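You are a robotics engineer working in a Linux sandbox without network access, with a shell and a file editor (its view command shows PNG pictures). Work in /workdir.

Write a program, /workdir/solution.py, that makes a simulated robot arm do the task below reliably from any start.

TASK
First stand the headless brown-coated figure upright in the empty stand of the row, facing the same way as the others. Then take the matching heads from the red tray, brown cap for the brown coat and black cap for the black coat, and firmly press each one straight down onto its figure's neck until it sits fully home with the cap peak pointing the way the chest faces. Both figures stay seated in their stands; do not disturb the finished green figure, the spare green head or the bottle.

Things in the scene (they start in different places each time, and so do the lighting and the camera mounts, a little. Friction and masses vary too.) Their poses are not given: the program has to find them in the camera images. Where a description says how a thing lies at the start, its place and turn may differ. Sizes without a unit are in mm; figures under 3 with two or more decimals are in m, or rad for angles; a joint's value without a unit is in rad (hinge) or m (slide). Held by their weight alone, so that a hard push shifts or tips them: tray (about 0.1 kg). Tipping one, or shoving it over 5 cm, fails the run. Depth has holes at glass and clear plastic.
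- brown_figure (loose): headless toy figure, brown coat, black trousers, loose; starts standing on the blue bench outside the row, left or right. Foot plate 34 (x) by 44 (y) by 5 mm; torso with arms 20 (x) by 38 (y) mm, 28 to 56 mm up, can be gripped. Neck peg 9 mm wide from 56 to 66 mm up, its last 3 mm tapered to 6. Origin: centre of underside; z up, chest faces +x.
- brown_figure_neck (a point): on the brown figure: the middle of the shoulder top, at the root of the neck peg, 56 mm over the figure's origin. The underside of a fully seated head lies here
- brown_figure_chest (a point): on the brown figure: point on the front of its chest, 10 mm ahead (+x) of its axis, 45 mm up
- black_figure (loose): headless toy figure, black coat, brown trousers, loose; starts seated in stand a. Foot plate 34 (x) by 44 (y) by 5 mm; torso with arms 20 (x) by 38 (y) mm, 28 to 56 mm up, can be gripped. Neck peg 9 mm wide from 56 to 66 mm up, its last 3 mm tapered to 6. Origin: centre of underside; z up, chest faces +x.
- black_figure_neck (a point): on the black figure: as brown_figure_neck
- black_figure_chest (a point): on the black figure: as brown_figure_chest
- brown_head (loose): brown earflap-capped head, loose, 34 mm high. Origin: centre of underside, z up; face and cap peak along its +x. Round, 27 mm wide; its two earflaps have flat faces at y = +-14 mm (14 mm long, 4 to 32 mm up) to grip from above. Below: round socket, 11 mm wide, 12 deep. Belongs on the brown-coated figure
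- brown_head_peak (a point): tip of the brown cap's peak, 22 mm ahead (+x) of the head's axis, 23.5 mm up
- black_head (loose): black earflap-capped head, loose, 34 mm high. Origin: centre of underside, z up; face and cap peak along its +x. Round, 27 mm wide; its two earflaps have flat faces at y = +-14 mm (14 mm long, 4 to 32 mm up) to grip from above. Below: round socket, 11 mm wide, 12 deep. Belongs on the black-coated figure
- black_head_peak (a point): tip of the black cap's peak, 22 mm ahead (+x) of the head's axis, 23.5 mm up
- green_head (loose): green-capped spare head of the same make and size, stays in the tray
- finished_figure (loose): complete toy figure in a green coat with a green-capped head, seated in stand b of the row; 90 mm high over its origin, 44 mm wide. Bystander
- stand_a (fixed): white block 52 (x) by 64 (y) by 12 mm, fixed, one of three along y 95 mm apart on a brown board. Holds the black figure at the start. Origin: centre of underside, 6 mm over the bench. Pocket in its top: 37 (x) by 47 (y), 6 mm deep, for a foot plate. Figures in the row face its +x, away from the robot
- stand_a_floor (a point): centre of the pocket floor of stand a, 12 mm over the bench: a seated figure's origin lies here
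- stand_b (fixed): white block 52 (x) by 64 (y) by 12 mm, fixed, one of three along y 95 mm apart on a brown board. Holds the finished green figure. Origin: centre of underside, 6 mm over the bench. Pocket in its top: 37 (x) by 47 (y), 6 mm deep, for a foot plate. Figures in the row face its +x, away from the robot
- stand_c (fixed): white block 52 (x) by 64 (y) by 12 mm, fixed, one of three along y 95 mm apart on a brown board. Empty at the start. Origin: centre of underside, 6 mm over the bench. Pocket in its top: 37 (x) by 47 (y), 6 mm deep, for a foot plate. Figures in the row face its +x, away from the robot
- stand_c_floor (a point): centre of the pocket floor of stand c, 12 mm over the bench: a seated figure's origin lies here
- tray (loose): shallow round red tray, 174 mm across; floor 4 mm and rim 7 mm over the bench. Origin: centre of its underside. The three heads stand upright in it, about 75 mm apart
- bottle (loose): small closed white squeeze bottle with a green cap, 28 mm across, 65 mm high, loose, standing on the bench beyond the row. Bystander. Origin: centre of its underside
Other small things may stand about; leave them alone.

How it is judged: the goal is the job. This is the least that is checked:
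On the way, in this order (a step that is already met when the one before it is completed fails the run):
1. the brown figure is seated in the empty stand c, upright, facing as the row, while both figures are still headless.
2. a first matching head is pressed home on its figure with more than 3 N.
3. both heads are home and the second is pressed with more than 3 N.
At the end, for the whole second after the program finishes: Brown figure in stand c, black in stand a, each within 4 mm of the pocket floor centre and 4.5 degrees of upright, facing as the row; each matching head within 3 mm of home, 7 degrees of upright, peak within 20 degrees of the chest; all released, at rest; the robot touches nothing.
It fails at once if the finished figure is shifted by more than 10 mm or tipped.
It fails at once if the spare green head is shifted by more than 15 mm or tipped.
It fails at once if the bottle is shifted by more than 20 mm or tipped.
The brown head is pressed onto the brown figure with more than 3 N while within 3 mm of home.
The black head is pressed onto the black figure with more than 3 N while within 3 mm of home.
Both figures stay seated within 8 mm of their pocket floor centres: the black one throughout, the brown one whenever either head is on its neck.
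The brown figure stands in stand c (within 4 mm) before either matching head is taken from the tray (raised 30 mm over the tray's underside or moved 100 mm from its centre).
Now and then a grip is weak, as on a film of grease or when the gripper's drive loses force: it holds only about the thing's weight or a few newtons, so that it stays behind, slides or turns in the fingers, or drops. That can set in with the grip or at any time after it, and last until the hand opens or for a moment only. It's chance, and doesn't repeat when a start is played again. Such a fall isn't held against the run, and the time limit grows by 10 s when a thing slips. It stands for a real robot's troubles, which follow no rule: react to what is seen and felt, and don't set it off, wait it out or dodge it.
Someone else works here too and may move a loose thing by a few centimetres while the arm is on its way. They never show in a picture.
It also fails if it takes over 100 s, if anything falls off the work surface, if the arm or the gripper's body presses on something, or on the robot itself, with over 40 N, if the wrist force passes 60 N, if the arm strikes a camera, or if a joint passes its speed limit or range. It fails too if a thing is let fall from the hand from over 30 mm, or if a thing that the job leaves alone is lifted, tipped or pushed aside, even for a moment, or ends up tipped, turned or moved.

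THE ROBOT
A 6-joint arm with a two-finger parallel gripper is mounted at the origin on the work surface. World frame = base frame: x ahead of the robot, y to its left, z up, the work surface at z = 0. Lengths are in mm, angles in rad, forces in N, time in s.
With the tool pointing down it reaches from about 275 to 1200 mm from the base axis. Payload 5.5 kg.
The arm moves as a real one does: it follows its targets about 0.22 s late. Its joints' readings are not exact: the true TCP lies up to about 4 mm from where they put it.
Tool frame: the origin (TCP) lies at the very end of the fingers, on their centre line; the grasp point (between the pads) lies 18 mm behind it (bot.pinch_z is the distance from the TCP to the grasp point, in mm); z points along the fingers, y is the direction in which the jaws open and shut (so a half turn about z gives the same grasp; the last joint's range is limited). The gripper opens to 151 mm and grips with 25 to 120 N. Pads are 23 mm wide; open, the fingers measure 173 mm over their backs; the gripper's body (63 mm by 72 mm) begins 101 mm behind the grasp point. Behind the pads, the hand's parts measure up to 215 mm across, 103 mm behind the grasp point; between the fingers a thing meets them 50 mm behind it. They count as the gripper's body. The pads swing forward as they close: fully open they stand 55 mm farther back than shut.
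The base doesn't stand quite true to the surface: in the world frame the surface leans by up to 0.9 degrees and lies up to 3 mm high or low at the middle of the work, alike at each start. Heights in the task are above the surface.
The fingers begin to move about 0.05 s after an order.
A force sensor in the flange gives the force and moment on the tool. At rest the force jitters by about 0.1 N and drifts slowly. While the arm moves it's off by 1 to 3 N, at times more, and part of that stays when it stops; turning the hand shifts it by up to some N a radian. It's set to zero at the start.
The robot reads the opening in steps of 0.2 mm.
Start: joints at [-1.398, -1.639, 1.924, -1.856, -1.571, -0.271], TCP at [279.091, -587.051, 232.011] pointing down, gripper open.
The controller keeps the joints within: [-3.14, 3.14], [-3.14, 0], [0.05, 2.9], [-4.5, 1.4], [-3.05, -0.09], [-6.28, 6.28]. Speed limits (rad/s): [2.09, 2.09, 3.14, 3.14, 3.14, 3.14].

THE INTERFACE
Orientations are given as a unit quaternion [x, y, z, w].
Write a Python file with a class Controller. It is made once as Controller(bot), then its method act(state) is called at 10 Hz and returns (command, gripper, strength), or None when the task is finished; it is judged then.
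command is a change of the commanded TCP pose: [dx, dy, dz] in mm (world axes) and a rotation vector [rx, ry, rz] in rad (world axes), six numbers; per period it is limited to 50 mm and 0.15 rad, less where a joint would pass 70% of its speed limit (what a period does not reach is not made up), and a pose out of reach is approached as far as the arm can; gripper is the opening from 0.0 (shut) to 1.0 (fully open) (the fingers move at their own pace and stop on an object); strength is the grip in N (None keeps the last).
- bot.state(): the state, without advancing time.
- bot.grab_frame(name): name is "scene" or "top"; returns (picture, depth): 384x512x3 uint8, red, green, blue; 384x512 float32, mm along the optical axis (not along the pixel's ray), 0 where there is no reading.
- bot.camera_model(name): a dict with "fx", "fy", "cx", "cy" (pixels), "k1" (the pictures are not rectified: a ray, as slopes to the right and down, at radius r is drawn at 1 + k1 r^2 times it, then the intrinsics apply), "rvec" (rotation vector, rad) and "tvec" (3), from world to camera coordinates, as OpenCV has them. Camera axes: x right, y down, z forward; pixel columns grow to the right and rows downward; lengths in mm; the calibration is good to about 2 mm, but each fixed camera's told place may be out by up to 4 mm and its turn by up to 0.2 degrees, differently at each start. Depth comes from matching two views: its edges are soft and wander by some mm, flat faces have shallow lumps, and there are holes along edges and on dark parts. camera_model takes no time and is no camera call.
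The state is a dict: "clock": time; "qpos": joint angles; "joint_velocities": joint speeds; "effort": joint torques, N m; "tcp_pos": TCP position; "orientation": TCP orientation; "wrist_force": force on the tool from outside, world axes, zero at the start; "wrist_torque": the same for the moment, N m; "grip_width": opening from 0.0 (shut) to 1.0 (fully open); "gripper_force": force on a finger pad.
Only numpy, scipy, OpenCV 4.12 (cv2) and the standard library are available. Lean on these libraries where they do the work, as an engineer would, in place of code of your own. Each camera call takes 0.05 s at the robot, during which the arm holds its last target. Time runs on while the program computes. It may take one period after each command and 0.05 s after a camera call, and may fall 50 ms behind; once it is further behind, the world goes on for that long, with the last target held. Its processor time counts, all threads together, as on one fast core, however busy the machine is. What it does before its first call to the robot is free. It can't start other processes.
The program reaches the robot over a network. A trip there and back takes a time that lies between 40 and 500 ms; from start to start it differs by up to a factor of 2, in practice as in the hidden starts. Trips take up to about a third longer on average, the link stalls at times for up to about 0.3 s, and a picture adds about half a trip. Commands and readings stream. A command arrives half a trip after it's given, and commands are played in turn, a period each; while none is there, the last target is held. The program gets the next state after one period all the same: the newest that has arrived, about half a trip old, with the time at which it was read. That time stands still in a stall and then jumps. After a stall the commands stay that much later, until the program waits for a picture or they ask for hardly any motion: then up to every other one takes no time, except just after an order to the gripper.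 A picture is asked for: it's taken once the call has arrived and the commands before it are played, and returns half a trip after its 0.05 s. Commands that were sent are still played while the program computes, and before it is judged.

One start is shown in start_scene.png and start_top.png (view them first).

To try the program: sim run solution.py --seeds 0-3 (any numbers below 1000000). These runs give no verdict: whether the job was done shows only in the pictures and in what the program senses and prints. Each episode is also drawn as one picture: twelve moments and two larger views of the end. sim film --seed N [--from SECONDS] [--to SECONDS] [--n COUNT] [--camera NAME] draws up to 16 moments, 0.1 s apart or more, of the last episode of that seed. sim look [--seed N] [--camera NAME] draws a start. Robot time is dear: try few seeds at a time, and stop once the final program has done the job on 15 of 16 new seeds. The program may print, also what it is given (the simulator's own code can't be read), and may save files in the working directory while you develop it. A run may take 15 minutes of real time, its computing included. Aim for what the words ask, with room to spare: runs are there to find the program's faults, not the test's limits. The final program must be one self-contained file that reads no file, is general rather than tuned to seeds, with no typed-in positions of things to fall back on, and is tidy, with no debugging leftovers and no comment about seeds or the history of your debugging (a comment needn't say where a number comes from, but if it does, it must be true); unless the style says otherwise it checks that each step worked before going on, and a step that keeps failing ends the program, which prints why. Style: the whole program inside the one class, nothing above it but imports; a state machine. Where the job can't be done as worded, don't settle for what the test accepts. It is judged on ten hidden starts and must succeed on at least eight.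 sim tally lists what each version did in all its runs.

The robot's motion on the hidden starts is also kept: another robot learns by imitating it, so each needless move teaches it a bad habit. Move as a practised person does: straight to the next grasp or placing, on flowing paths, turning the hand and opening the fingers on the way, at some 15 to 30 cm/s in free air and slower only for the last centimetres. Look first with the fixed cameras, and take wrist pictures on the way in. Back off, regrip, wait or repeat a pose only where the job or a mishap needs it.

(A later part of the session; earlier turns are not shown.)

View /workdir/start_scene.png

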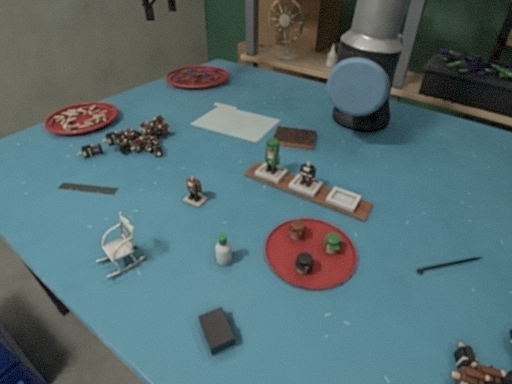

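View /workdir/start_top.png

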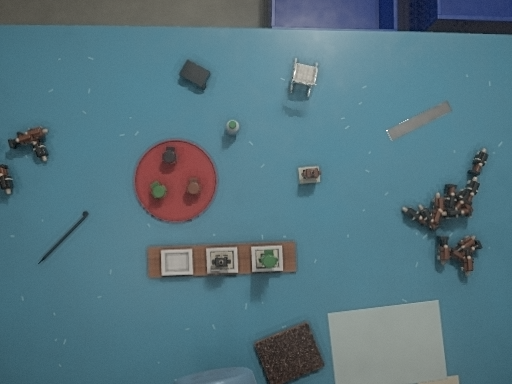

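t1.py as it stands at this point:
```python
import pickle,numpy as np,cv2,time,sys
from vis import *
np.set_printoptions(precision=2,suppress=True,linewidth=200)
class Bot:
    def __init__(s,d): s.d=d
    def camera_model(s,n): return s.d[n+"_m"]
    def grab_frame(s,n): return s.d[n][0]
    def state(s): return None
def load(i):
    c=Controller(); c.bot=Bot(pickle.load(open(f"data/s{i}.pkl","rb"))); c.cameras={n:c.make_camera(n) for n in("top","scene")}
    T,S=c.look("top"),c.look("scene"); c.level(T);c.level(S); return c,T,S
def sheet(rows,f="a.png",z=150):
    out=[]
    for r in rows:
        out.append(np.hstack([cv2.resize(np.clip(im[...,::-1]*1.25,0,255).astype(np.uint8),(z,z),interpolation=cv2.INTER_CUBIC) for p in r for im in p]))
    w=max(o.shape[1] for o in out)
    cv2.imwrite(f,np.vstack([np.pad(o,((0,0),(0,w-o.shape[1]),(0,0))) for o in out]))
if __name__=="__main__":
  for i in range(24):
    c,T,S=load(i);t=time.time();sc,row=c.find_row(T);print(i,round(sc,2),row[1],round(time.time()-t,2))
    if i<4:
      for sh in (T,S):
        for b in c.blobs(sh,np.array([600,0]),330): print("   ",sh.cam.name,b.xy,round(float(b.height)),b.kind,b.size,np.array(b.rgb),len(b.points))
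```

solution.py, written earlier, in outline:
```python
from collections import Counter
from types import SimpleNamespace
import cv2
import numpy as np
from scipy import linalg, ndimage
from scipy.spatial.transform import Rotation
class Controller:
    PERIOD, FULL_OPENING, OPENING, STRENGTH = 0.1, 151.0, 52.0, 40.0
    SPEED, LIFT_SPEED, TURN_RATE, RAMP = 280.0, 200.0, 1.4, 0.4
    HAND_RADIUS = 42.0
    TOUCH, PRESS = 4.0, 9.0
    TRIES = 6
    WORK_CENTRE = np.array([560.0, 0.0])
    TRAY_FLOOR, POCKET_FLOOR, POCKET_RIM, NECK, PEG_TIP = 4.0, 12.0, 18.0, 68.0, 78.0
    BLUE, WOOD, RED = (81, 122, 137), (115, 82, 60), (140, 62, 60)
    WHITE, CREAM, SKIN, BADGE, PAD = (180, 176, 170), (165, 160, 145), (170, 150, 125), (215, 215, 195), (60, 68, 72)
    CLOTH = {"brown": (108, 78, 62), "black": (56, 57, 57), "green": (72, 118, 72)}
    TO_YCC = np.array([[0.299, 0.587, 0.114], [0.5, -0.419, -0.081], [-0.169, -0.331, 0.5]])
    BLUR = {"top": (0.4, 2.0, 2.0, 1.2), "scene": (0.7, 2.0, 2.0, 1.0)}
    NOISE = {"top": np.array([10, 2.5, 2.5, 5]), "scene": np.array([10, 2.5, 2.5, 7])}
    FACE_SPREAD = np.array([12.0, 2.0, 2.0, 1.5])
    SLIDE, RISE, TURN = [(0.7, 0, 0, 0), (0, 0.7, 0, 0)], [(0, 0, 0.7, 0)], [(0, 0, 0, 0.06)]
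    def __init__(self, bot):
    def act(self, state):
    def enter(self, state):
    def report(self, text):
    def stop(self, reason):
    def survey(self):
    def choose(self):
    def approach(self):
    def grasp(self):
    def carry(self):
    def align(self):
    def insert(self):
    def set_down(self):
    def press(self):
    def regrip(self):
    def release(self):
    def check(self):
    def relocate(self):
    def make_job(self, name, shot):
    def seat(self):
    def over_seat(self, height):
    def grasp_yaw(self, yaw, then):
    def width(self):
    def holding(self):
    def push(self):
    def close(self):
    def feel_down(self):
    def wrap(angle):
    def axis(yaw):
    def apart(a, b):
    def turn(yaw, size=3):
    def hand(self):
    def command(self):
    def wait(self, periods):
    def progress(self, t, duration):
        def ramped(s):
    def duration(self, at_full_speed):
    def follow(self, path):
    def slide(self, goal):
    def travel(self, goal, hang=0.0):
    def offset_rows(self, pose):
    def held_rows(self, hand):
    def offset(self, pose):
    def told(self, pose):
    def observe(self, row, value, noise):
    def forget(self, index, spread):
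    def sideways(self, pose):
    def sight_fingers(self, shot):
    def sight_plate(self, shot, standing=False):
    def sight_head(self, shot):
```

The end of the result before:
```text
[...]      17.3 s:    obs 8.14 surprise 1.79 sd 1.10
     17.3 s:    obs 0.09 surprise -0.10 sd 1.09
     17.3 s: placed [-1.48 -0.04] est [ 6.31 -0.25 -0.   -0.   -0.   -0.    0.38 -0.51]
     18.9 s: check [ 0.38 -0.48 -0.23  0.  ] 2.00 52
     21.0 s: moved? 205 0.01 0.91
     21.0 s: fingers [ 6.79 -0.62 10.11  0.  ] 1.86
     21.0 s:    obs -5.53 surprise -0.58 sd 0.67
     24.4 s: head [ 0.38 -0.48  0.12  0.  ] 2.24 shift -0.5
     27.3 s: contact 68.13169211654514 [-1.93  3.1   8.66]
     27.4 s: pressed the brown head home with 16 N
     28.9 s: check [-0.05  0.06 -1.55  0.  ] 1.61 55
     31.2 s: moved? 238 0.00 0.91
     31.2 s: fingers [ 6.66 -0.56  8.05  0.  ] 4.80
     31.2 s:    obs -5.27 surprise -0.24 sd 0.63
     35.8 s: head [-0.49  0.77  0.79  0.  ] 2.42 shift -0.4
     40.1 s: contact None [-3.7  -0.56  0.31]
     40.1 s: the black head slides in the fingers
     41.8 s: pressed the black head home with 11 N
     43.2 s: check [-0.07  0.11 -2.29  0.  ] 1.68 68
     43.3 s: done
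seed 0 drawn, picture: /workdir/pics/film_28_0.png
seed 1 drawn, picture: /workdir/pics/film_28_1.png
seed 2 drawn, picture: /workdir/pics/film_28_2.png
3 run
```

```bash
cd /workdir; cat > pv.py <<'E'
import pickle,sys,numpy as np,cv2
from t1 import sheet
rows=[]
for s in sys.argv[1:]:
    L=pickle.load(open(f"data/run{s}.pkl","rb"))
    r=[f[5] for f in L["fits"] if f[0] not in("survey","relocate") and f[5] is not None]
    rows+=[r[:4],r[4:10]]
sheet(rows,z=160)
E
python3 pv.py 0 1 2
```

View /workdir/a.png

View /workdir/pics/film_28_1.png

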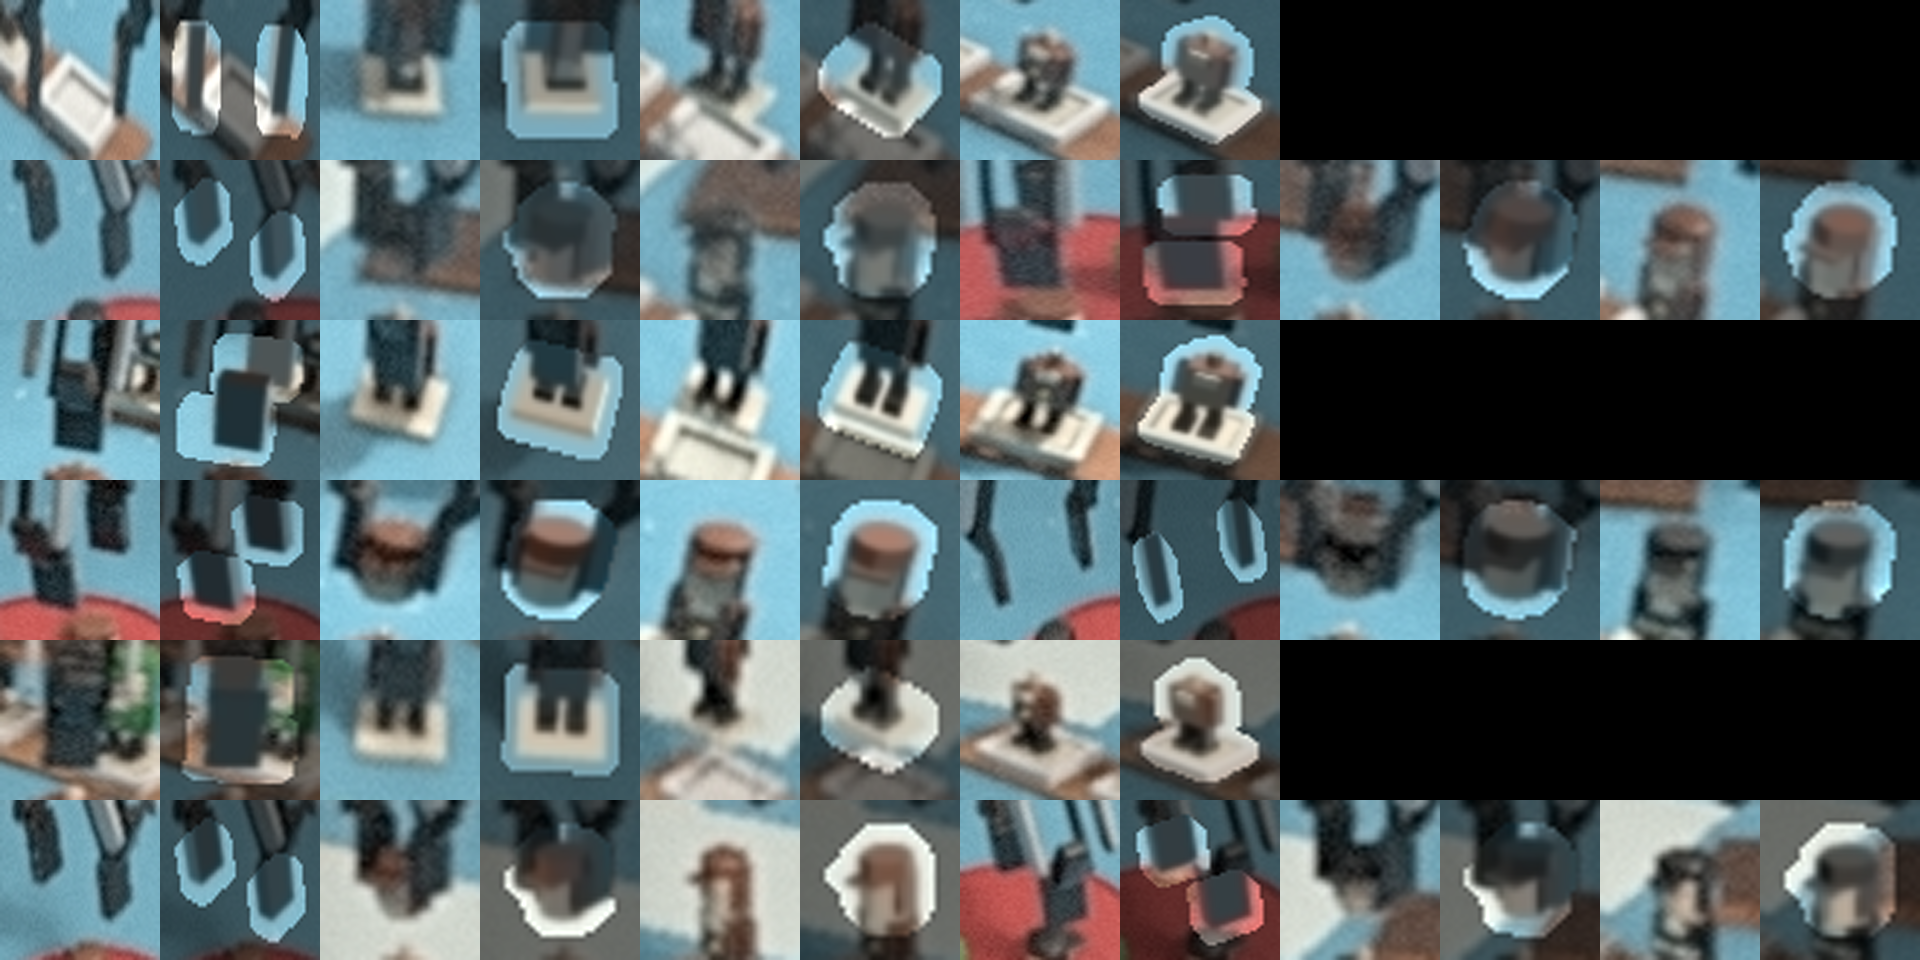

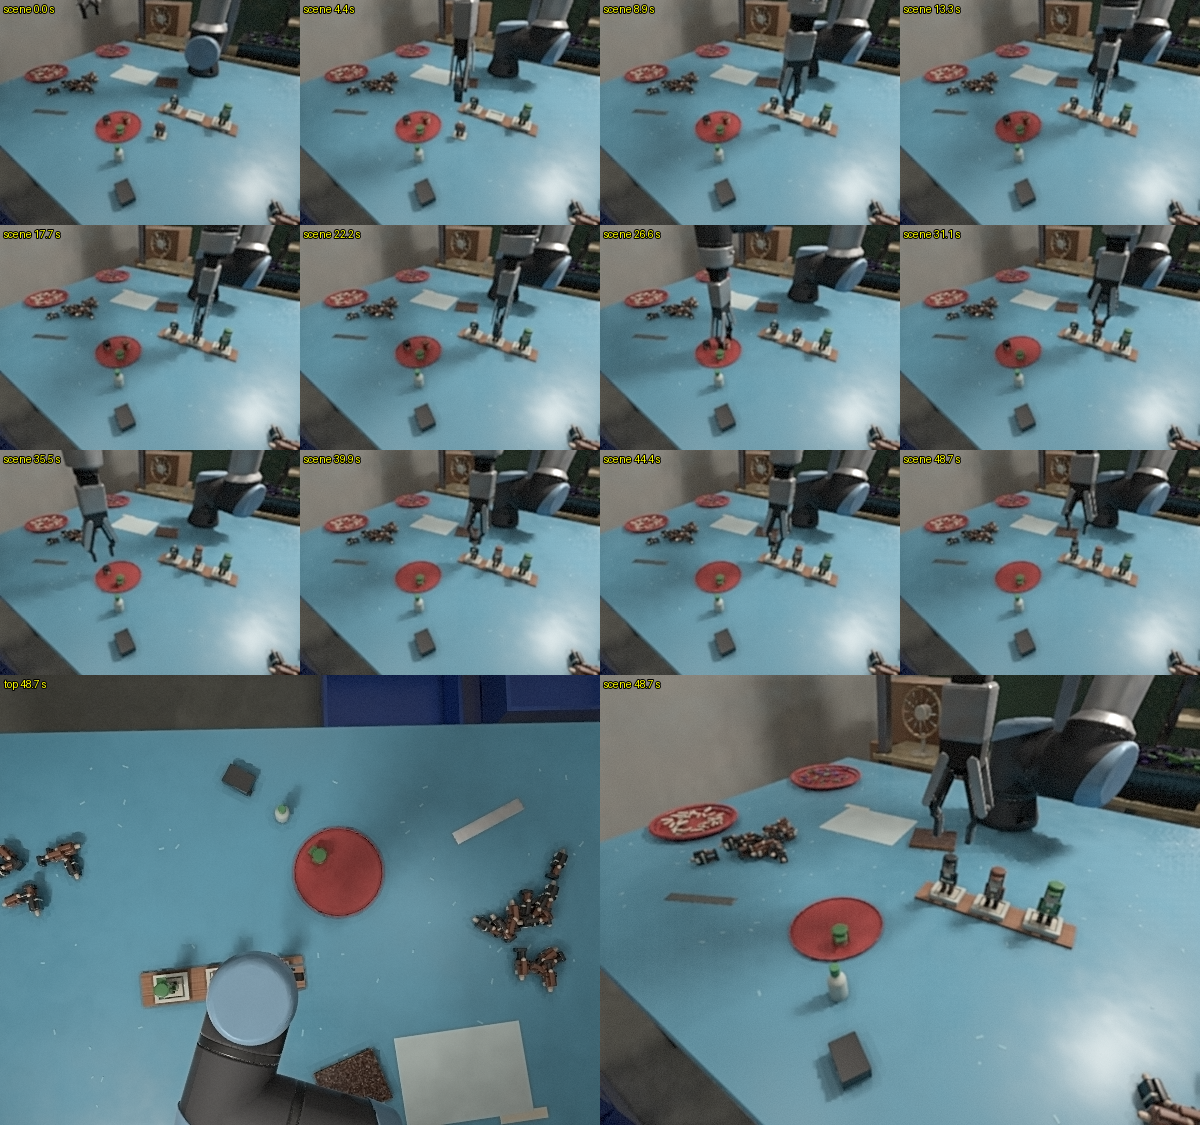

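```bash
cd /workdir; cat > lg.py <<'E'
import pickle,sys,numpy as np
np.set_printoptions(precision=1,suppress=True,linewidth=200)
L=pickle.load(open(f"data/run{sys.argv[1]}.pkl","rb"));a,b=map(float,sys.argv[2:4]);k=int(sys.argv[4]) if len(sys.argv)>4 else 1
for n,j,st,t,o,h in L["log"][::k]:
    if a<=st["clock"]<=b: print("%.2f"%st["clock"],n,t[:3],h[:3],"%.0f w%.1f g%.0f"%(o,st["grip_width"]*151,st["gripper_force"]),st["wrist_force"],(st["wrist_torque"]*1000).round())
E
python3 lg.py 1 25.5 33 2; echo; python3 lg.py 1 36 47 2; echo; python3 lg.py 2 32 42 4
cat > rp.py <<'E'
import pickle,sys,numpy as np,cv2,copy
from types import SimpleNamespace as NS
from solution import Controller
from t1 import sheet
np.set_printoptions(precision=2,suppress=True,linewidth=200)
def get(seed):
    L=pickle.load(open(f"data/run{seed}.pkl","rb"))
    c=Controller.__new__(Controller);c.bot=NS(camera_model=lambda n:L["models"][n]);out=[]
    cams={n:c.make_camera(n) for n in("top","scene")};c.cameras=cams
    for st,job,k,rot,pos,pic,(parts,starts,free,a,kw),pose in L["fits"]:
        s=L["shots"][k]
        if st in("survey","relocate"): continue
        cam=cams["scene"];cam.rot,cam.pos=rot,pos
        mk=lambda s:NS(cam=cam,rgb=np.float32(s[3]),depth=s[4]);bd=mk(L["shots"][1])
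        sub=lambda x:bd if isinstance(x,str) else x
        out.append(NS(state=st,job=job,shot=mk(s),parts=parts,starts=np.atleast_2d(starts),free=free,a=[sub(x) for x in a],kw={q:sub(x) for q,x in kw.items()},pose=pose,now=s[5]))
    return c,out
if __name__=="__main__":
  rows=[]
  for seed in sys.argv[1:]:
    c,F=get(seed)
    for f in F:
        if f.job=="brown figure" and f.state in("grasp","align"):
            u=f.shot.cam.pos-f.pose[:3];u=np.r_[u[:2]/np.hypot(*u[:2]),0,0];ds=np.arange(-8,8.1,1)
            print(seed,f.state)
            for heed in((1,1,1,1),(1,0,0,0),(0,1,1,0),(0,0,0,1)):
                rs=c.fit(f.shot,f.parts,[f.pose+d*u for d in ds],f.free,*f.a,**f.kw,rounds=0,heed=heed);rs.sort(key=lambda r:r.pose@u)
                k=np.array([r.cost for r in rs]);print("  ",heed,ds[k.argmin()],k-k.min())
                if heed==(1,1,1,1): rows.append([(rs[8].pic[0],rs[4].pic[1],rs[6].pic[1],rs[8].pic[1],rs[10].pic[1],rs[12].pic[1])])
  sheet(rows,z=300)
E
OMP_NUM_THREADS=1 python3 rp.py 0 1 2
```

View /workdir/a.png

```text
25.78 grasp [632.  -76.5  65. ] [631.7 -76.3  70.7] 52 w52.0 g0 [-5.1  9.6  0.3] [76. 37. 94.]
25.98 grasp [632.  -76.5  42.5] [631.9 -76.4  69.8] 52 w52.0 g0 [-5.1  9.6  0.6] [81. 41. 93.]
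26.18 grasp [632.  -76.5  20. ] [632.2 -76.6  63.2] 52 w52.0 g0 [-5.   9.5  0.6] [71. 43. 88.]
26.38 grasp [632.  -76.5  15. ] [632.3 -76.6  43.5] 52 w52.0 g0 [-5.8  9.3 -0. ] [76. 37. 93.]
26.58 grasp [632.  -76.5  15. ] [632.  -76.5  23.7] 0 w52.0 g0 [-5.3  9.7 -1. ] [87. 39. 88.]
26.77 grasp [632.  -76.5  15. ] [631.9 -76.5  16.5] 0 w48.1 g0 [-5.4  8.9  0.3] [78. 32. 99.]
26.98 grasp [632.  -76.5  15. ] [632.6 -76.7  15.7] 0 w26.2 g41 [-7.9 10.1 10.7] [ 368. 1024.   85.]
27.18 carry [632.  -76.5  22.2] [632.6 -76.8  15.7] 0 w26.2 g41 [-8.6 10.2 12.2] [ 457. 1333.   84.]
27.38 carry [632.  -76.5  54.9] [632.7 -76.8  15.7] 0 w26.2 g41 [-8.  10.2 11.8] [ 431. 1248.   72.]
27.58 carry [628.7 -72.7  93.3] [631.9 -76.5  17.5] 0 w26.0 g40 [-5.7  9.7 -1.1] [ 79.  38. 101.]
27.77 carry [603.9 -44.3 111.1] [631.9 -76.5  34.7] 0 w26.0 g40 [-5.8  9.1 -1. ] [77. 36. 88.]
27.98 carry [568.4  -3.7 111.7] [631.3 -75.5  70.3] 0 w26.0 g40 [-4.1  8.  -1.3] [-65. -72.  87.]
28.18 carry [532.7  37.1 111.7] [619.  -60.9  99.8] 0 w26.0 g40 [-5.9  8.5  1. ] [-114. -105.   72.]
28.35 carry [497.1  77.9 111.7] [595.3 -33.6 109.4] 0 w26.0 g40 [-4.4  7.1 -0.5] [23. -6. 69.]
28.57 carry [464.4 115.3 111.7] [556.6  10.9 111.9] 0 w26.0 g40 [-7.2  5.6  0.9] [52. 50. 45.]
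28.78 carry [452.8 128.6 111.7] [519.7  53.3 112.1] 0 w26.0 g40 [-5.9  6.4  2.2] [57. 67. 11.]
28.98 align [452.6 128.7 111.7] [486.4  91.5 112. ] 0 w26.0 g40 [-8.2  5.6  0.4] [160. 157.   6.]
29.18 insert [452.6 128.7 110.8] [453.8 127.5 111.7] 0 w26.0 g40 [-10.2   4.5   0.4] [219. 224.  -8.]
29.60 insert [452.6 128.7  98.2] [452.8 128.6 111.7] 0 w26.0 g40 [-7.3  2.9  0.3] [ 36.  66. -22.]
29.80 insert [452.6 128.7  92.2] [452.8 128.7 109.6] 0 w26.0 g40 [-8.2  2.6 -0.1] [ 38.  53. -12.]
30.00 insert [452.6 128.7  92.2] [452.7 128.7  99.9] 0 w26.0 g40 [-7.3  3.1 -0.5] [ 33.  57. -12.]
30.20 insert [452.6 128.7  91. ] [452.5 128.7  93.6] 0 w26.0 g40 [-8.1  3.4 -0.8] [ 37.  53. -30.]
30.40 insert [452.6 128.7  89.6] [452.6 128.7  92.4] 0 w26.0 g40 [-7.7  3.9 -0.2] [ 38.  59. -34.]
30.59 insert [452.6 128.7  88.5] [452.7 128.7  91.2] 0 w28.0 g2 [-7.7  3.2 -0. ] [ 36.  56. -31.]
30.79 insert [452.6 128.7  88.5] [452.6 128.7  89.8] 0 w25.5 g45 [-8.1  3.   0.5] [ 36.  60. -26.]
30.99 insert [452.6 128.7  86.8] [452.6 128.7  88.8] 0 w25.5 g45 [-7.6  2.6  0.1] [ 36.  59. -28.]
31.20 insert [452.6 128.7  85.6] [452.6 128.7  88.4] 0 w25.5 g45 [-7.9  3.4  0.3] [ 37.  62. -31.]
31.40 insert [452.6 128.7  84.2] [452.6 128.7  87. ] 0 w25.5 g45 [-8.1  2.7  0.3] [ 31.  64. -14.]
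31.60 insert [452.6 128.7  82.9] [452.6 128.7  85.7] 0 w25.5 g45 [-8.7  2.8  0.2] [ 31.  76. -18.]
31.80 insert [452.6 128.7  81.5] [452.6 128.7  84.3] 0 w25.5 g45 [-8.7  3.2 -0. ] [ 35.  65. -24.]
32.00 insert [452.6 128.7  80.2] [452.6 128.8  83. ] 0 w25.5 g45 [-8.1  3.2  0.2] [ 34.  58. -21.]
32.19 release [452.6 128.7  82.8] [453.6 128.7  82.7] 52 w25.7 g47 [-13.4   4.   21.3] [ 358. 1983.  -38.]
32.40 release [452.6 128.7  87.7] [452.6 128.8  81.4] 52 w45.3 g0 [-8.3  3.3 -0.1] [ 44.  95. -20.]
32.60 release [452.6 128.7 109.9] [452.6 128.8  82.8] 52 w52.0 g0 [-8.4  2.7 -0.4] [ 26.  57. -12.]
32.80 release [452.6 128.7 132.1] [452.5 128.8  88.8] 52 w52.0 g0 [-8.   3.8 -1. ] [ 29.  44. -28.]
32.99 release [452.6 128.7 137. ] [452.7 128.7 106.9] 52 w52.0 g0 [-9.6  3.7  0.1] [ 28.  49. -18.]

36.04 grasp [ 674.  -137.    29.4] [ 674.7 -137.3   68.1] 52 w52.0 g0 [-4.4 -0.6  1.4] [ 14.  44. -47.]
36.23 grasp [ 674.  -137.    15.7] [ 674.6 -137.3   55.6] 52 w52.0 g0 [-4.  -0.9  0.8] [ 18.  36. -52.]
36.44 grasp [ 674. -137.   15.] [ 674.1 -137.1   32.3] 52 w52.0 g0 [-4.9 -1.2 -0.1] [ 11.  36. -44.]
36.64 grasp [ 674. -137.   15.] [ 673.9 -137.    18.6] 0 w52.0 g0 [-4.5 -1.1 -0.1] [ 16.  41. -37.]
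36.84 grasp [ 674. -137.   15.] [ 673.9 -137.    15.5] 0 w31.0 g0 [-4.1 -1.   0.1] [ -9.  20. -42.]
37.04 carry [ 674. -137.   16.] [ 674.5 -137.2   15.7] 0 w26.2 g41 [-3.7 -1.6  4.7] [-131. -206.  -36.]
37.24 carry [ 674.  -137.    35.3] [ 674.4 -137.2   15.4] 0 w26.7 g27 [-3.3 -1.2  3.2] [ -88. -206.  -35.]
37.44 carry [ 662.7 -127.9   73.6] [ 673.8 -136.9   17.7] 0 w26.7 g26 [-3.8 -0.7 -0.6] [ 23.  34. -34.]
37.64 carry [625.  -97.3 105.1] [ 673.  -136.3   36.5] 0 w26.7 g26 [-2.7 -0.8 -1.2] [-75. -85. -38.]
37.84 carry [582.1 -62.6 111.7] [ 660.4 -125.9   71.1] 0 w26.7 g26 [-3.2 -3.1  1.4] [-144. -168.  -37.]
38.04 carry [539.1 -27.9 111.7] [627.3 -98.6 100.4] 0 w26.7 g26 [-6.2 -0.1 -0.2] [-12. -19. -43.]
38.24 carry [496.3   6.8 111.7] [585.7 -64.9 110.6] 0 w26.7 g26 [-4.2 -0.2 -0.9] [ 15.  42. -40.]
38.44 carry [465.2  32.  111.7] [542.8 -30.1 112.2] 0 w26.7 g26 [-7.2  5.2  1. ] [ 23.  49. -49.]
38.64 carry [460.4  35.8 111.7] [500.8   3.9 112.4] 0 w26.7 g26 [-7.2  4.1 -0.6] [137. 171. -48.]
38.84 align [460.4  35.8 111.7] [471.4  27.4 112. ] 0 w26.7 g26 [-9.1  2.2 -0.5] [188. 246. -18.]
39.24 insert [460.4  35.8 105.7] [460.7  35.6 111.7] 0 w26.7 g26 [-8.2  3.3  0. ] [ 48.  62. -30.]
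39.45 insert [460.4  35.8  93.1] [460.5  35.8 111.3] 0 w26.7 g26 [-8.6  3.3  0.2] [ 38.  62. -17.]
39.65 insert [460.4  35.8  92.2] [460.6  35.8 104.9] 0 w26.7 g26 [-7.3  3.3  0.1] [ 37.  57. -27.]
39.85 insert [460.4  35.8  92.2] [460.4  35.9  95.4] 0 w26.7 g26 [-9.1  2.9 -0.2] [ 36.  70. -21.]
40.05 insert [460.4  35.8  91. ] [460.4  35.9  92.7] 0 w26.7 g26 [-8.   2.7  0.2] [ 35.  67. -26.]
40.25 insert [460.4  35.8  89.4] [460.4  35.8  92.2] 0 w26.7 g26 [-8.   3.1  0.6] [ 45.  66. -22.]
40.45 insert [460.4  35.8  88.7] [460.4  35.8  91.5] 0 w26.7 g26 [-8.4  3.2  0.4] [ 48.  71. -22.]
40.65 insert [460.4  35.8  88.5] [460.4  35.8  89.9] 0 w26.7 g26 [-7.9  3.1  0.5] [ 42.  70. -22.]
40.85 insert [460.4  35.8  87.9] [460.4  35.8  89.1] 0 w26.7 g26 [-8.1  3.3  0.1] [ 42.  63. -33.]
41.05 insert [460.4  35.8  85.8] [460.4  35.8  88.6] 0 w26.7 g26 [-7.7  3.3  0.5] [ 32.  61. -24.]
41.25 insert [460.4  35.8  85.2] [460.4  35.8  88. ] 0 w26.7 g26 [-7.7  3.3  0.8] [ 40.  68. -23.]
41.44 insert [460.4  35.8  83.7] [460.4  35.8  86.5] 0 w26.7 g26 [-8.4  3.   1. ] [ 40.  75. -20.]
41.65 insert [460.4  35.8  82.7] [460.4  35.8  85.5] 0 w26.7 g26 [-8.6  3.2  0.4] [ 42.  73. -14.]
41.84 insert [460.4  35.8  81.5] [460.4  35.8  84.3] 0 w26.7 g26 [-8.3  2.6  0.3] [46. 71. -9.]
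42.05 insert [460.4  35.8  80.3] [460.4  35.8  83.1] 0 w26.7 g26 [-7.9  3.5  0.4] [ 46.  59. -31.]
42.25 insert [460.4  35.8  79.1] [460.4  35.8  81.9] 0 w26.7 g26 [-8.3  2.9  0.4] [ 44.  64. -16.]
42.45 insert [460.4  35.8  78.5] [460.4  35.8  80.7] 0 w26.7 g26 [-8.2  3.1  0.7] [ 43.  70. -22.]
42.65 insert [460.4  35.8  78.3] [460.4  35.8  79.5] 0 w26.7 g26 [-8.4  3.1  0.2] [ 43.  63. -25.]
42.84 insert [460.4  35.8  77.5] [460.4  35.8  78.7] 0 w26.7 g26 [-8.4  2.6 -0.2] [39. 57. -8.]
43.05 insert [460.4  35.8  77.3] [460.5  35.8  78.5] 0 w26.7 g26 [-8.9  2.8  1.7] [142. 145. -14.]
43.25 insert [460.4  35.8  76.7] [460.6  35.8  77.9] 0 w26.9 g26 [-8.9  4.   2.8] [281. 142. -19.]
43.44 insert [460.4  35.8  76.4] [460.6  35.8  77.6] 0 w26.9 g26 [-8.7  4.2  2.8] [296. 109. -17.]
43.65 insert [460.4  35.8  75.9] [460.7  35.8  77.1] 0 w26.9 g26 [-7.9  3.6  2.8] [295.  78. -20.]
43.85 insert [460.4  35.8  75.5] [460.7  35.8  76.7] 0 w26.9 g26 [-7.3  3.6  2.8] [298.  67. -20.]
44.05 insert [460.4  35.8  75.1] [460.7  35.8  76.3] 0 w26.9 g26 [-8.3  3.5  3.3] [293.  79. -19.]
44.25 regrip [460.4  35.8  75.1] [460.7  35.8  75.9] 38 w26.9 g26 [-8.1  3.6  2.8] [296.  74. -14.]
44.45 regrip [460.4  35.8  75.8] [460.5  35.8  75.3] 38 w37.4 g0 [-8.2  3.1  0.5] [ 40.  75. -23.]
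44.65 regrip [460.4  35.8  79. ] [460.4  35.8  75.1] 38 w38.0 g0 [-7.9  2.9  0.1] [ 37.  58. -23.]
44.85 regrip [460.4  35.8  79. ] [460.4  35.9  75.7] 0 w38.0 g0 [-7.8  2.2 -0.2] [ 42.  59. -10.]
45.05 regrip [460.4  35.8  79. ] [460.5  35.8  78.1] 0 w26.7 g28 [-10.7   4.2  16.3] [ 475. 1105.  -34.]
45.25 press [460.4  35.8  77.7] [460.4  35.8  78.9] 0 w26.2 g40 [-8.3  2.7 -0.1] [ 44.  64. -16.]
45.45 press [460.4  35.8  77.7] [460.5  35.8  78.9] 0 w26.2 g40 [-8.   2.8 -0.2] [ 37.  54. -19.]
45.65 press [460.4  35.8  77.3] [460.8  35.7  78.3] 0 w26.2 g41 [-9.7  3.2  7.2] [162. 625. -13.]
45.85 release [460.4  35.8  78.3] [461.   35.7  78.3] 52 w26.2 g41 [-11.2   3.7  11. ] [ 438. 1160.  -27.]
46.05 release [460.4  35.8  82.2] [460.6  35.8  77.7] 52 w37.8 g0 [-8.7  3.1 -0.2] [ 44.  89. -22.]
46.24 release [460.4  35.8 101.3] [460.4  35.8  78.1] 52 w52.0 g0 [-8.6  2.7 -0.2] [ 37.  56. -15.]
46.45 release [460.4  35.8 125.4] [460.3  35.9  81. ] 52 w52.0 g0 [-9.1  3.2 -0.6] [ 40.  62. -23.]
46.65 release [460.4  35.8 136.5] [460.4  35.8  94.8] 52 w52.0 g0 [-7.7  2.9 -1.4] [ 36.  55. -34.]
46.85 check [460.4  35.8 137. ] [460.7  35.8 116.5] 52 w52.0 g0 [-7.8  3.5  0.1] [ 34.  44. -26.]

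32.33 grasp [705.1 -36.5  15. ] [705.  -36.5  16. ] 0 w41.7 g0 [0.5 1.4 0.1] [14. 19.  0.]
32.72 carry [705.1 -36.5  21.9] [705.2 -36.6  15.1] 0 w27.8 g6 [-0.3  1.3  0.6] [ 28. -16. -11.]
33.12 carry [687.4 -39.7  91.3] [704.8 -36.5  27.6] 0 w27.8 g5 [-0.5  0.9 -2.9] [ 27. -11. -10.]
33.52 carry [632.1 -49.4 111.5] [684.5 -40.5  90.5] 0 w27.8 g5 [-0.5 -0.   1.1] [ 40. -60.  -5.]
33.92 carry [576.5 -59.2 111.5] [629.7 -50.1 111.2] 0 w27.8 g5 [-0.8 -0.5 -2.1] [26. 10. 10.]
34.32 carry [520.9 -69.1 111.5] [575.4 -59.7 111.7] 0 w27.8 g5 [ 0.8 -0.8  1. ] [45. 25. 14.]
34.73 carry [465.3 -78.9 111.5] [519.9 -69.5 111.8] 0 w27.8 g5 [-1.5 -1.3 -0.5] [37. 24. 25.]
35.12 carry [417.6 -87.3 111.5] [467.3 -78.8 111.8] 0 w27.8 g5 [-2.5 -1.2 -1.1] [33.  2. 41.]
35.52 align [414.5 -87.8 111.5] [421.  -86.8 111.6] 0 w27.8 g5 [-4.9  0.5  0.1] [ 10. 113.  39.]
36.11 insert [414.5 -87.8  93. ] [414.6 -87.9 110.8] 0 w27.8 g5 [-3.5  0.6 -0. ] [ 30. -16.  46.]
36.52 insert [414.5 -87.8  91.6] [414.4 -87.8  94.4] 0 w27.8 g5 [-3.3 -0.6 -0.6] [ 45. -14.  46.]
36.92 insert [414.5 -87.8  88.3] [414.5 -87.8  91.1] 0 w27.8 g5 [-3.1 -0.6  0.2] [ 51. -17.  41.]
37.32 insert [414.5 -87.8  86.6] [414.5 -87.8  88.5] 0 w27.8 g5 [-3.1  0.1  0.2] [ 42. -12.  46.]
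37.59 insert [414.5 -87.8  84.7] [414.5 -87.8  87.5] 0 w27.8 g5 [-3.  -0.8  0.8] [ 46. -14.  39.]
38.12 insert [414.5 -87.8  81.8] [414.5 -87.8  84.6] 0 w27.8 g5 [-2.9 -0.5 -0.6] [37. -7. 38.]
38.52 insert [414.5 -87.8  79.1] [414.5 -87.8  81.9] 0 w27.8 g5 [-3.4 -0.5 -0.1] [ 36. -14.  50.]
38.91 insert [414.5 -87.8  78.1] [414.5 -87.8  79.3] 0 w27.8 g5 [-3.4 -0.   0.2] [ 32. -13.  56.]
39.32 insert [414.5 -87.8  76.9] [414.6 -87.9  78.1] 0 w27.8 g5 [-3.7 -0.3  0.5] [ 89. -20.  47.]
39.71 insert [414.5 -87.8  75.8] [414.6 -87.9  77. ] 0 w27.8 g5 [-3.1 -0.7  0.6] [ 82. -18.  52.]
40.12 regrip [414.5 -87.8  75. ] [414.6 -87.9  75.9] 38 w27.8 g5 [-3.7 -0.6  0.6] [ 63. -24.  47.]
40.52 regrip [414.5 -87.8  78.2] [414.5 -87.8  75. ] 38 w38.0 g0 [-3.1 -0.7 -0. ] [39. -7. 50.]
40.92 regrip [414.5 -87.8  79. ] [414.5 -87.8  77.4] 0 w35.5 g0 [-2.8  0.4 -0.7] [ 19. -14.  47.]
41.32 press [414.5 -87.8  77.8] [414.5 -87.8  78.9] 0 w26.0 g40 [-3.4 -0.6 -0.3] [ 34. -10.  43.]
41.72 press [414.5 -87.8  77.3] [414.9 -88.1  78.3] 0 w26.0 g41 [-5.2  0.9  8.5] [549. 650.  39.]
0 grasp
   (1, 1, 1, 1) 1.0 [2.02 1.74 1.46 1.14 0.82 0.54 0.31 0.13 0.02 0.   0.03 0.07 0.16 0.25 0.32 0.53 0.69]
   (1, 0, 0, 0) 0.0 [0.19 0.18 0.16 0.11 0.06 0.03 0.01 0.   0.   0.02 0.05 0.08 0.09 0.09 0.07 0.08 0.07]
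   (0, 1, 1, 0) 3.0 [1.61 1.38 1.16 0.91 0.68 0.45 0.27 0.15 0.06 0.02 0.01 0.   0.05 0.12 0.18 0.27 0.36]
   (0, 0, 0, 1) 1.0 [0.15 0.13 0.1  0.08 0.06 0.04 0.03 0.01 0.01 0.   0.01 0.01 0.02 0.02 0.04 0.07 0.08]
0 align
   (1, 1, 1, 1) 1.0 [2.46 2.04 1.65 1.32 0.95 0.59 0.31 0.1  0.03 0.   0.01 0.15 0.36 0.63 0.88 1.2  1.56]
   (1, 0, 0, 0) -1.0 [0.33 0.26 0.19 0.13 0.08 0.04 0.01 0.   0.01 0.06 0.12 0.19 0.27 0.36 0.42 0.48 0.53]
   (0, 1, 1, 0) 1.0 [0.85 0.69 0.54 0.43 0.31 0.19 0.1  0.03 0.02 0.   0.   0.04 0.1  0.15 0.21 0.28 0.37]
   (0, 0, 0, 1) 3.0 [1.44 1.26 1.09 0.92 0.74 0.55 0.39 0.24 0.15 0.07 0.   0.   0.05 0.15 0.27 0.42 0.62]
1 grasp
   (1, 1, 1, 1) 3.0 [2.99 2.65 2.31 1.92 1.48 1.12 0.79 0.53 0.32 0.16 0.04 0.   0.03 0.13 0.33 0.57 0.92]
   (1, 0, 0, 0) 4.0 [0.29 0.29 0.28 0.27 0.24 0.22 0.19 0.16 0.12 0.08 0.04 0.02 0.   0.   0.03 0.07 0.14]
   (0, 1, 1, 0) 3.0 [2.62 2.32 2.01 1.66 1.27 0.95 0.67 0.46 0.29 0.16 0.05 0.   0.04 0.13 0.29 0.45 0.68]
   (0, 0, 0, 1) 3.0 [0.17 0.16 0.13 0.12 0.1  0.08 0.06 0.04 0.03 0.02 0.01 0.   0.   0.01 0.02 0.04 0.07]
1 align
   (1, 1, 1, 1) 1.0 [2.38 2.02 1.65 1.27 0.93 0.62 0.32 0.12 0.01 0.   0.02 0.15 0.32 0.58 0.83 1.12 1.5 ]
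   (1, 0, 0, 0) -1.0 [0.25 0.23 0.2  0.14 0.08 0.03 0.   0.   0.01 0.04 0.06 0.11 0.14 0.18 0.2  0.22 0.29]
   (0, 1, 1, 0) 0.0 [0.91 0.75 0.58 0.43 0.3  0.19 0.1  0.02 0.   0.02 0.06 0.14 0.23 0.34 0.45 0.57 0.71]
   (0, 0, 0, 1) 3.0 [1.33 1.18 1.02 0.85 0.7  0.57 0.39 0.27 0.16 0.07 0.01 0.   0.03 0.09 0.18 0.29 0.43]
2 grasp
   (1, 1, 1, 1) 1.0 [2.03 1.7  1.37 1.05 0.76 0.5  0.28 0.12 0.02 0.   0.01 0.03 0.06 0.13 0.26 0.45 0.72]
   (1, 0, 0, 0) 6.0 [0.29 0.26 0.21 0.17 0.14 0.11 0.08 0.07 0.05 0.07 0.08 0.06 0.04 0.01 0.   0.02 0.08]
   (0, 1, 1, 0) 2.0 [1.48 1.23 0.99 0.74 0.52 0.35 0.2  0.1  0.04 0.01 0.   0.02 0.07 0.13 0.21 0.31 0.43]
   (0, 0, 0, 1) 2.0 [0.16 0.14 0.12 0.09 0.07 0.05 0.03 0.02 0.01 0.   0.   0.   0.   0.02 0.04 0.07 0.1 ]
2 align
   (1, 1, 1, 1) 0.0 [1.29 1.   0.82 0.59 0.4  0.26 0.14 0.04 0.   0.03 0.1  0.22 0.4  0.59 0.81 1.03 1.27]
   (1, 0, 0, 0) -1.0 [0.33 0.25 0.19 0.12 0.07 0.04 0.02 0.   0.01 0.04 0.08 0.13 0.19 0.24 0.3  0.35 0.41]
   (0, 1, 1, 0) -2.0 [0.07 0.04 0.03 0.02 0.01 0.   0.   0.   0.01 0.02 0.04 0.06 0.08 0.11 0.14 0.17 0.21]
   (0, 0, 0, 1) 1.0 [0.96 0.78 0.68 0.53 0.4  0.29 0.19 0.09 0.03 0.   0.01 0.05 0.13 0.22 0.35 0.47 0.6 ]
```

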